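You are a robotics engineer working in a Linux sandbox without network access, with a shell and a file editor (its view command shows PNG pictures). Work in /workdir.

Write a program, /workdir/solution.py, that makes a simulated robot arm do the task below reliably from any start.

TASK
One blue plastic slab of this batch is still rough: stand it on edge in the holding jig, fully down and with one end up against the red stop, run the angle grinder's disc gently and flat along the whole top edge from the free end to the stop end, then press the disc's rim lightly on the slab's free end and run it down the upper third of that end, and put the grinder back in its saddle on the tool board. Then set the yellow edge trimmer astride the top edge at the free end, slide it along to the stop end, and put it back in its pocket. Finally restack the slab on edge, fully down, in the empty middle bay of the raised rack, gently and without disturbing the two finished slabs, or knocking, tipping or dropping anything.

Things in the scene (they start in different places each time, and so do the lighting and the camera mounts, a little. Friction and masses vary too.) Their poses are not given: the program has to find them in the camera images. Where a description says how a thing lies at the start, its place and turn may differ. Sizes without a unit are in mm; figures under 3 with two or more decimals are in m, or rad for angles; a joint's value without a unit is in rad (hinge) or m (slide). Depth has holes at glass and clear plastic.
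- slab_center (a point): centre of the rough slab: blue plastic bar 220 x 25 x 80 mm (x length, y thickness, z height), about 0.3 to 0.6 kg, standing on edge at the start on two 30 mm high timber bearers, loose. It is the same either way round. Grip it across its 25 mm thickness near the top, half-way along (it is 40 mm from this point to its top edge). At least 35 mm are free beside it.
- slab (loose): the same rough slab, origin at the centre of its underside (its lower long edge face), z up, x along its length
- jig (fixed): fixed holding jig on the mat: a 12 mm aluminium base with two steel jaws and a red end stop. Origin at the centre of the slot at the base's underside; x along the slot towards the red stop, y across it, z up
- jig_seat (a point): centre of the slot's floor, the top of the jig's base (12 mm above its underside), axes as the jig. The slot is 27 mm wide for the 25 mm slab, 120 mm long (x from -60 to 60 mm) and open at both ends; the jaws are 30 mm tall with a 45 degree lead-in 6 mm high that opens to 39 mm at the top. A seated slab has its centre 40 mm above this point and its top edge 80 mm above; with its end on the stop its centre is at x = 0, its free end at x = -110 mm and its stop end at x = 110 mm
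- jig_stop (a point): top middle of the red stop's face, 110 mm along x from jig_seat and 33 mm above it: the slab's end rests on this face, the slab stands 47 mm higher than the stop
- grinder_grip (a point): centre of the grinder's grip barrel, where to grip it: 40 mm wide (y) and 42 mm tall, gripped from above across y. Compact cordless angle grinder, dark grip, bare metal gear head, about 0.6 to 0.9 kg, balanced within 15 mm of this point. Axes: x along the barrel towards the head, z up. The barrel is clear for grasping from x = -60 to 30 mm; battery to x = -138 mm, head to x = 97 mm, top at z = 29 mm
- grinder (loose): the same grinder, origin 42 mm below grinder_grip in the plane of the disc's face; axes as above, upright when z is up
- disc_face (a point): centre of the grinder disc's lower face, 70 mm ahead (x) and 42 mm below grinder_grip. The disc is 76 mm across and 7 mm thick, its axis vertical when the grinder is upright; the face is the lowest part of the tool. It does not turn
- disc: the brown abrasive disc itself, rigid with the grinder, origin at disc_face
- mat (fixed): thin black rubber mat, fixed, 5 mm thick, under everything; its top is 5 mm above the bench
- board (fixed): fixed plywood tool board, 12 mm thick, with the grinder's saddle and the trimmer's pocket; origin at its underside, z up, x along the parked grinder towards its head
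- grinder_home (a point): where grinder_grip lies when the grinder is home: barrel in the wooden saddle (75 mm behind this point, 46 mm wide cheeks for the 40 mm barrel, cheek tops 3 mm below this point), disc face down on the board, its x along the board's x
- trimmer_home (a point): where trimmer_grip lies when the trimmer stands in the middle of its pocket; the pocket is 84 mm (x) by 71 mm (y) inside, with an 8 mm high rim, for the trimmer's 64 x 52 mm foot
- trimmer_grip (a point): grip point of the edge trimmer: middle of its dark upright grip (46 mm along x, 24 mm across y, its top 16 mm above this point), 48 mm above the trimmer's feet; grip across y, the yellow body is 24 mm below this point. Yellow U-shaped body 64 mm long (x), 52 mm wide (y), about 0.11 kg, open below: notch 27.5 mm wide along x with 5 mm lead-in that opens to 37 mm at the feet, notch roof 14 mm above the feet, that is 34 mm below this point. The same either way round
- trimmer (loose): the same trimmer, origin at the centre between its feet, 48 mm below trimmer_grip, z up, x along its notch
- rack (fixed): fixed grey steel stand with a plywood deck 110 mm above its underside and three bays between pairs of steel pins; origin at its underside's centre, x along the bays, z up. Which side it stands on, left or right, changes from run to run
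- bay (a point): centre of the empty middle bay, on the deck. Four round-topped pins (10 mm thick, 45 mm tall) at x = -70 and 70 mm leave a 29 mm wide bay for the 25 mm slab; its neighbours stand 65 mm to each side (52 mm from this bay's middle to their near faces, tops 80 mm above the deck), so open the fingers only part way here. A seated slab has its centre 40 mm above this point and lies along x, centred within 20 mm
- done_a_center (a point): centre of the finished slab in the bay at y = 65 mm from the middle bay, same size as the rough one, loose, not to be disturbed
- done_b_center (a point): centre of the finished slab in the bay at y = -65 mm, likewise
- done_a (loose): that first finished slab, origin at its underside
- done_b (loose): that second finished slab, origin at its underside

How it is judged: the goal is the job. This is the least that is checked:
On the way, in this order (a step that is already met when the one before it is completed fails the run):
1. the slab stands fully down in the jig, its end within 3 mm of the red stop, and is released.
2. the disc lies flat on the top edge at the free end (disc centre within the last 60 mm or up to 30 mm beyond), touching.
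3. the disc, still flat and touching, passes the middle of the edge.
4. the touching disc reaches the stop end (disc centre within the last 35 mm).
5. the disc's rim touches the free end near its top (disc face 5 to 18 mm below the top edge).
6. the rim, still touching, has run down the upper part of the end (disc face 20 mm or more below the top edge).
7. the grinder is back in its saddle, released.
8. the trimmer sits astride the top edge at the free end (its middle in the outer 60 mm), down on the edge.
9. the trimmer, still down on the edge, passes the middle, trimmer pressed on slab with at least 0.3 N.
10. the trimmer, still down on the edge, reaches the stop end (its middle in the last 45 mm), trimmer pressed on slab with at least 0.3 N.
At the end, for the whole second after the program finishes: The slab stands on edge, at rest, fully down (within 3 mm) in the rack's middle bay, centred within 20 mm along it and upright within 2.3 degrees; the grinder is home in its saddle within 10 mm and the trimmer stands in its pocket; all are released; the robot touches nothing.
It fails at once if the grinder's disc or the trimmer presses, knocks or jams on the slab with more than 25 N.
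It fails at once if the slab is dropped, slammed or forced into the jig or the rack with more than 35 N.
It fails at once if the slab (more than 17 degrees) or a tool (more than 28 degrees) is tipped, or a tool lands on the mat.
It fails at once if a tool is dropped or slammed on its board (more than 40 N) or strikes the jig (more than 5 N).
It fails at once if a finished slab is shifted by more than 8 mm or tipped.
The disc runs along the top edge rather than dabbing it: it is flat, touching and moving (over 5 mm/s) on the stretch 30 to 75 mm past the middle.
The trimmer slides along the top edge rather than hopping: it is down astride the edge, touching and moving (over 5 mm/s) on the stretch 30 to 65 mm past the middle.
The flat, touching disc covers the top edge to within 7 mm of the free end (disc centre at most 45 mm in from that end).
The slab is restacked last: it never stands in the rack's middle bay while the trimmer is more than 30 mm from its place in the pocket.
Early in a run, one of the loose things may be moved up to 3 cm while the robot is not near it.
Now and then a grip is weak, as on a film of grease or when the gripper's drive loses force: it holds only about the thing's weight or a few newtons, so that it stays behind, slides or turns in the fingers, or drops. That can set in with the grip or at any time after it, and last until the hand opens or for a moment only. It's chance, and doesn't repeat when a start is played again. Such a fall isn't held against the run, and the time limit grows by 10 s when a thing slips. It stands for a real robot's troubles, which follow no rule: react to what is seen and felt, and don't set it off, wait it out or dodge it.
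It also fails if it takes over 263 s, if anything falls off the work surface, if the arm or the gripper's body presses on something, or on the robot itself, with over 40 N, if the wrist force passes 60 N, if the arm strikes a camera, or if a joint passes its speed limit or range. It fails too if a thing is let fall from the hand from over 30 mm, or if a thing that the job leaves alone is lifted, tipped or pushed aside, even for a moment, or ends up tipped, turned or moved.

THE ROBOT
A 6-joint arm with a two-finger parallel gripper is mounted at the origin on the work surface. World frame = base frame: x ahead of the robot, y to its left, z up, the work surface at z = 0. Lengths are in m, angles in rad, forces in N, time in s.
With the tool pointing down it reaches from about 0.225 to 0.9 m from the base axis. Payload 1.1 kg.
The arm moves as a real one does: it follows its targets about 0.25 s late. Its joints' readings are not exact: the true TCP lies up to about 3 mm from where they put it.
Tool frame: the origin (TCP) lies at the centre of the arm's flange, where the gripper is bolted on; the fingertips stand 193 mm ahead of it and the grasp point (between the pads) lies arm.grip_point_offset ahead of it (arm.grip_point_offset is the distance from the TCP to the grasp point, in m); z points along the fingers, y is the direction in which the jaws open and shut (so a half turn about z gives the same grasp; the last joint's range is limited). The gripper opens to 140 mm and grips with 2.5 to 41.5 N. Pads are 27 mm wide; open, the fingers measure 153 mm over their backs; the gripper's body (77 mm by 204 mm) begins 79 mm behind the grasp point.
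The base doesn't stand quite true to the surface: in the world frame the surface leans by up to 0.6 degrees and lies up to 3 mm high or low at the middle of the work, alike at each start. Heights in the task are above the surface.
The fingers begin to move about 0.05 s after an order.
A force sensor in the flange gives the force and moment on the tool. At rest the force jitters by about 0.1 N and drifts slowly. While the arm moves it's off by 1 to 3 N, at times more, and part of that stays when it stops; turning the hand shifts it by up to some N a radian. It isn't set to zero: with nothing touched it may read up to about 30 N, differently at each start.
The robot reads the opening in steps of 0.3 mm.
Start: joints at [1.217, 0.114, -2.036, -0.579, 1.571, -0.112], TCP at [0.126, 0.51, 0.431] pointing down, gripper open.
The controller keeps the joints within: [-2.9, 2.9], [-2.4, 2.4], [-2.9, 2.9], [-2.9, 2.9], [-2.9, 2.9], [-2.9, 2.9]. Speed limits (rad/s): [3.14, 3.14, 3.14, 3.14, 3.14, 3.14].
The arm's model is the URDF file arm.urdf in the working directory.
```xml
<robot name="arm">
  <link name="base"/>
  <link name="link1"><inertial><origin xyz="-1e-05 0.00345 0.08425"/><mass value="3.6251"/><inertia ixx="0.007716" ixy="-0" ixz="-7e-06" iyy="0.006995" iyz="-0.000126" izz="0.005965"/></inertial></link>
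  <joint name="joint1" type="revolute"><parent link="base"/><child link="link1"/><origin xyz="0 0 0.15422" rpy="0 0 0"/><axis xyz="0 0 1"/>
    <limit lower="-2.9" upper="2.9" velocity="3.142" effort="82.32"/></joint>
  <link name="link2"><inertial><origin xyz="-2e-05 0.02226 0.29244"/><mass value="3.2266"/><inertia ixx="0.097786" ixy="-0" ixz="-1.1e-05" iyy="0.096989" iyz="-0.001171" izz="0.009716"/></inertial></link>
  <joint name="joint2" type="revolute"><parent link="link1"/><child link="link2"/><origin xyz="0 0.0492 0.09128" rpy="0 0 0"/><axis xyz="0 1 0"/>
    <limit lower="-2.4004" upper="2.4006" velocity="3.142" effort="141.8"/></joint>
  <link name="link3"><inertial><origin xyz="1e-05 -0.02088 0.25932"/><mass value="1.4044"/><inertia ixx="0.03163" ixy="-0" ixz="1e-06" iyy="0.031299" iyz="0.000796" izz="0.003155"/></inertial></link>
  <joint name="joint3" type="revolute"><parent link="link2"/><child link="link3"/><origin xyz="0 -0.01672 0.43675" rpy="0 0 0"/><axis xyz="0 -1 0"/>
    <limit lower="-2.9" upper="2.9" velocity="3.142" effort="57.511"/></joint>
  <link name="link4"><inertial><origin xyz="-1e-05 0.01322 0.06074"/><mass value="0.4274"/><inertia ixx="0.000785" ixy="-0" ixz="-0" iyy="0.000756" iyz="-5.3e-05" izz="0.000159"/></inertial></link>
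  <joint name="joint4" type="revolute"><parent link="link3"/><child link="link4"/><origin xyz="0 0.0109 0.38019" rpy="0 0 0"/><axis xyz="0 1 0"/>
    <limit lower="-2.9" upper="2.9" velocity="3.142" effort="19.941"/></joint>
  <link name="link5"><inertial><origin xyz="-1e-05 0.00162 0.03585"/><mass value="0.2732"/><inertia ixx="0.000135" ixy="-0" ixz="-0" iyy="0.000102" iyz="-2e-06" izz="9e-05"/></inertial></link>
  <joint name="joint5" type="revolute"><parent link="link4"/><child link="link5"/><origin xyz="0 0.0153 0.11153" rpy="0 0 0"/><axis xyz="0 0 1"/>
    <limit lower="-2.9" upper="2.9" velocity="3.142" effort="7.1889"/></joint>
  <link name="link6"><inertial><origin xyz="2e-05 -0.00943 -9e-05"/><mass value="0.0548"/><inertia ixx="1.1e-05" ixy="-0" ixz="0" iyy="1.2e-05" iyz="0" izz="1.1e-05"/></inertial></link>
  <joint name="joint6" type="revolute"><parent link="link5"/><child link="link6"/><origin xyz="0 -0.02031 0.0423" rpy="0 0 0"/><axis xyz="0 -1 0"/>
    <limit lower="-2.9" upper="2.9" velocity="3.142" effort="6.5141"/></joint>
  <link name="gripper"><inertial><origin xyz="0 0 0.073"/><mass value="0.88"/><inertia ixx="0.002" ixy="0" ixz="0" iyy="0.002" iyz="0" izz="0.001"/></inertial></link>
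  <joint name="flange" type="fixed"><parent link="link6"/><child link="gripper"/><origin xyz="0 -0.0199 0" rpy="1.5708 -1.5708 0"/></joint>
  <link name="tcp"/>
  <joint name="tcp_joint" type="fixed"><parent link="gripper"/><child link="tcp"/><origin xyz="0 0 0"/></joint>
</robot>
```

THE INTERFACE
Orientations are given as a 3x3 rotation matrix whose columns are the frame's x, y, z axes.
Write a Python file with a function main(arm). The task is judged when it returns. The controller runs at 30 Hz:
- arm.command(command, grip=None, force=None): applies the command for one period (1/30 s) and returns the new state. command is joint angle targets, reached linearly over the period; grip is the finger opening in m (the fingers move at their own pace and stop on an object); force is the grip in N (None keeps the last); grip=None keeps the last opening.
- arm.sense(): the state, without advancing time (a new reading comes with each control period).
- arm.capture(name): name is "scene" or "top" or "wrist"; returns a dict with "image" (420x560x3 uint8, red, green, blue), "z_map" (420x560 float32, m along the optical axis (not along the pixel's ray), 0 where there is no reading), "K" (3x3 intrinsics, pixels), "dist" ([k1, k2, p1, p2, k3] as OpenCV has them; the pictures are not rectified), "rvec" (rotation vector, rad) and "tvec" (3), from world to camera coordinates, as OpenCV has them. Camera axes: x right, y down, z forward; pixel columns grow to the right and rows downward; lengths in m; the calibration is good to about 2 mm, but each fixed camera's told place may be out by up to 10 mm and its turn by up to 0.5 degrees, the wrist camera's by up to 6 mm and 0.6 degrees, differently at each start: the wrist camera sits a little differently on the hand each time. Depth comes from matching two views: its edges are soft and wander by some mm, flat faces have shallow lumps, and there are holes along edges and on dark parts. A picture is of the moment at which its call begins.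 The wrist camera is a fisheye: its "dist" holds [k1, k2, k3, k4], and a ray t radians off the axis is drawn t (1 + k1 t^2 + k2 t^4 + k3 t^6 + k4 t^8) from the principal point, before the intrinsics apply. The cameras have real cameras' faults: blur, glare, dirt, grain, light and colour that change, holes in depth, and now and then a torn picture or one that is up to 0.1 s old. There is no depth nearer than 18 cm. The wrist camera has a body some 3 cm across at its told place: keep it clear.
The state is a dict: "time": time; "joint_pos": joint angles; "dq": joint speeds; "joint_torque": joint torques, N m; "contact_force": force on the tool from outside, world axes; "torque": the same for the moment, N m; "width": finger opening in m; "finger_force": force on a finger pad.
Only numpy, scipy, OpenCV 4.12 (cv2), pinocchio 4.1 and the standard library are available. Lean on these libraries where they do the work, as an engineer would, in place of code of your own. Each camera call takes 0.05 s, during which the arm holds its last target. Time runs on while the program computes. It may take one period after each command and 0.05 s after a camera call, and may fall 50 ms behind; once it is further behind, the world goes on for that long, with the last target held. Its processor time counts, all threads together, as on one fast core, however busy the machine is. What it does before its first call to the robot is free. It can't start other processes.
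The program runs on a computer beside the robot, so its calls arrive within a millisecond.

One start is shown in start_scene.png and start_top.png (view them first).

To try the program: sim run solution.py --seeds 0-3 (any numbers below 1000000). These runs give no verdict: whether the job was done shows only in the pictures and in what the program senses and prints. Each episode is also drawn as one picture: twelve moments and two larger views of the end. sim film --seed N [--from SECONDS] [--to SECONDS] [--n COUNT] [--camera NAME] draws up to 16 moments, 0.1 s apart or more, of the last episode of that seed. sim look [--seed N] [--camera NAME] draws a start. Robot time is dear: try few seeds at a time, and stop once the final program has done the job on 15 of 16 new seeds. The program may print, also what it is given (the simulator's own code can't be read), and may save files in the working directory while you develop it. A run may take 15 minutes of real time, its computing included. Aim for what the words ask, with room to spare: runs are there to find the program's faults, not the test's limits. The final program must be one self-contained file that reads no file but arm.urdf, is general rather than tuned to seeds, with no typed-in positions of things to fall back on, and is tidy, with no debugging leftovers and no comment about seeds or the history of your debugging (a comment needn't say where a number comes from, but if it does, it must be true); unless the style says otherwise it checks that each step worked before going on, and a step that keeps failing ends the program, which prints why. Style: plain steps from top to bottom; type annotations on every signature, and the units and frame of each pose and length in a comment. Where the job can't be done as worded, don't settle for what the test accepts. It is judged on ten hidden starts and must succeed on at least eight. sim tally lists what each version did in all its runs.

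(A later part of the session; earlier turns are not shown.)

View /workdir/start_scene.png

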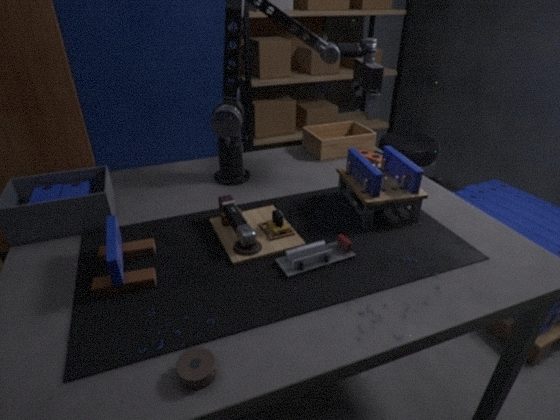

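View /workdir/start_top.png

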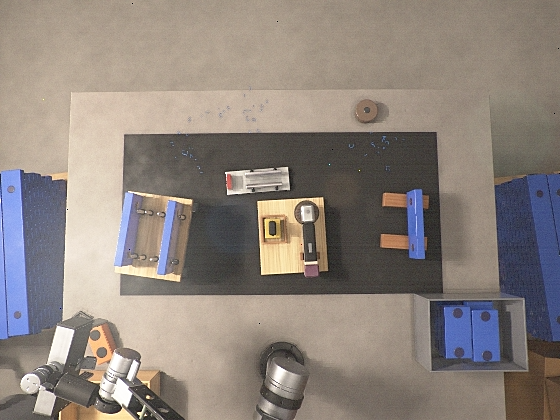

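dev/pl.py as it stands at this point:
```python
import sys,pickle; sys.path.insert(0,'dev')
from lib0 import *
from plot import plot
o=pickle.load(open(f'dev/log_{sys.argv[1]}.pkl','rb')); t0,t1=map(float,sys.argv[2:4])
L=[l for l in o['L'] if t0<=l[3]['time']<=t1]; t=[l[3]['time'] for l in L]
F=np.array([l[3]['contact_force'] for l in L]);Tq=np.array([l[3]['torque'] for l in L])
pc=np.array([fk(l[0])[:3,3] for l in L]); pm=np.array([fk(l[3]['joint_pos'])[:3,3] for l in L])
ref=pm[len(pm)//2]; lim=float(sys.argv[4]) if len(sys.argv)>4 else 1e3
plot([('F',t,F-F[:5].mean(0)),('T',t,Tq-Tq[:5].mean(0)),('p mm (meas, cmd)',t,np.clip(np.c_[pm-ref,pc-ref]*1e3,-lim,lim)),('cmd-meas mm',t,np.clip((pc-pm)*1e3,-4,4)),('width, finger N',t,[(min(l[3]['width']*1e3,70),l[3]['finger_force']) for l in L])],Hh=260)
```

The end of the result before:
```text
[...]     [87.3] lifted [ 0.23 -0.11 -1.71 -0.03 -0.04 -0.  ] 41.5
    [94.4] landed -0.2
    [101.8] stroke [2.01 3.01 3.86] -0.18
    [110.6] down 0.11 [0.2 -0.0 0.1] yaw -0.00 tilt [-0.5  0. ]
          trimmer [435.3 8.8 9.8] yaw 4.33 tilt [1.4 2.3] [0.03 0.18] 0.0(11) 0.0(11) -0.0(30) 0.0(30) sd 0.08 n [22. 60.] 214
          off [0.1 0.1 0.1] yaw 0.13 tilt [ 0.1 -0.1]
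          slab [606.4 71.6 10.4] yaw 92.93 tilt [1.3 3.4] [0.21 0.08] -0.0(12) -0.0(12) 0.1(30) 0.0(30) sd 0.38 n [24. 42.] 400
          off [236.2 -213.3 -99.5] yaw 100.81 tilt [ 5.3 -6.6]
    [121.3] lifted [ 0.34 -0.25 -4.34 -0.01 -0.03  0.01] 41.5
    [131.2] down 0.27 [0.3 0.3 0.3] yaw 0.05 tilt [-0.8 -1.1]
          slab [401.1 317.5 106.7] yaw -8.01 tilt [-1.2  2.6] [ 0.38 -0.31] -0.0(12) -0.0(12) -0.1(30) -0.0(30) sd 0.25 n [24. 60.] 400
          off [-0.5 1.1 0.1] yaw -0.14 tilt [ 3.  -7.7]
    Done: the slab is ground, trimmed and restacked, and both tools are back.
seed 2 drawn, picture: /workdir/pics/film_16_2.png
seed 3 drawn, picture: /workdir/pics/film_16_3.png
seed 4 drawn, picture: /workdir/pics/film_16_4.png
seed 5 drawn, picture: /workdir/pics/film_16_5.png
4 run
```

```bash
cd /workdir; python dev/pl.py 60_540 122 127 8; cp dev/m.png dev/m2.png; python dev/pl.py 334_1775 51.5 80 4
```

View /workdir/dev/m2.png

View /workdir/dev/m.png

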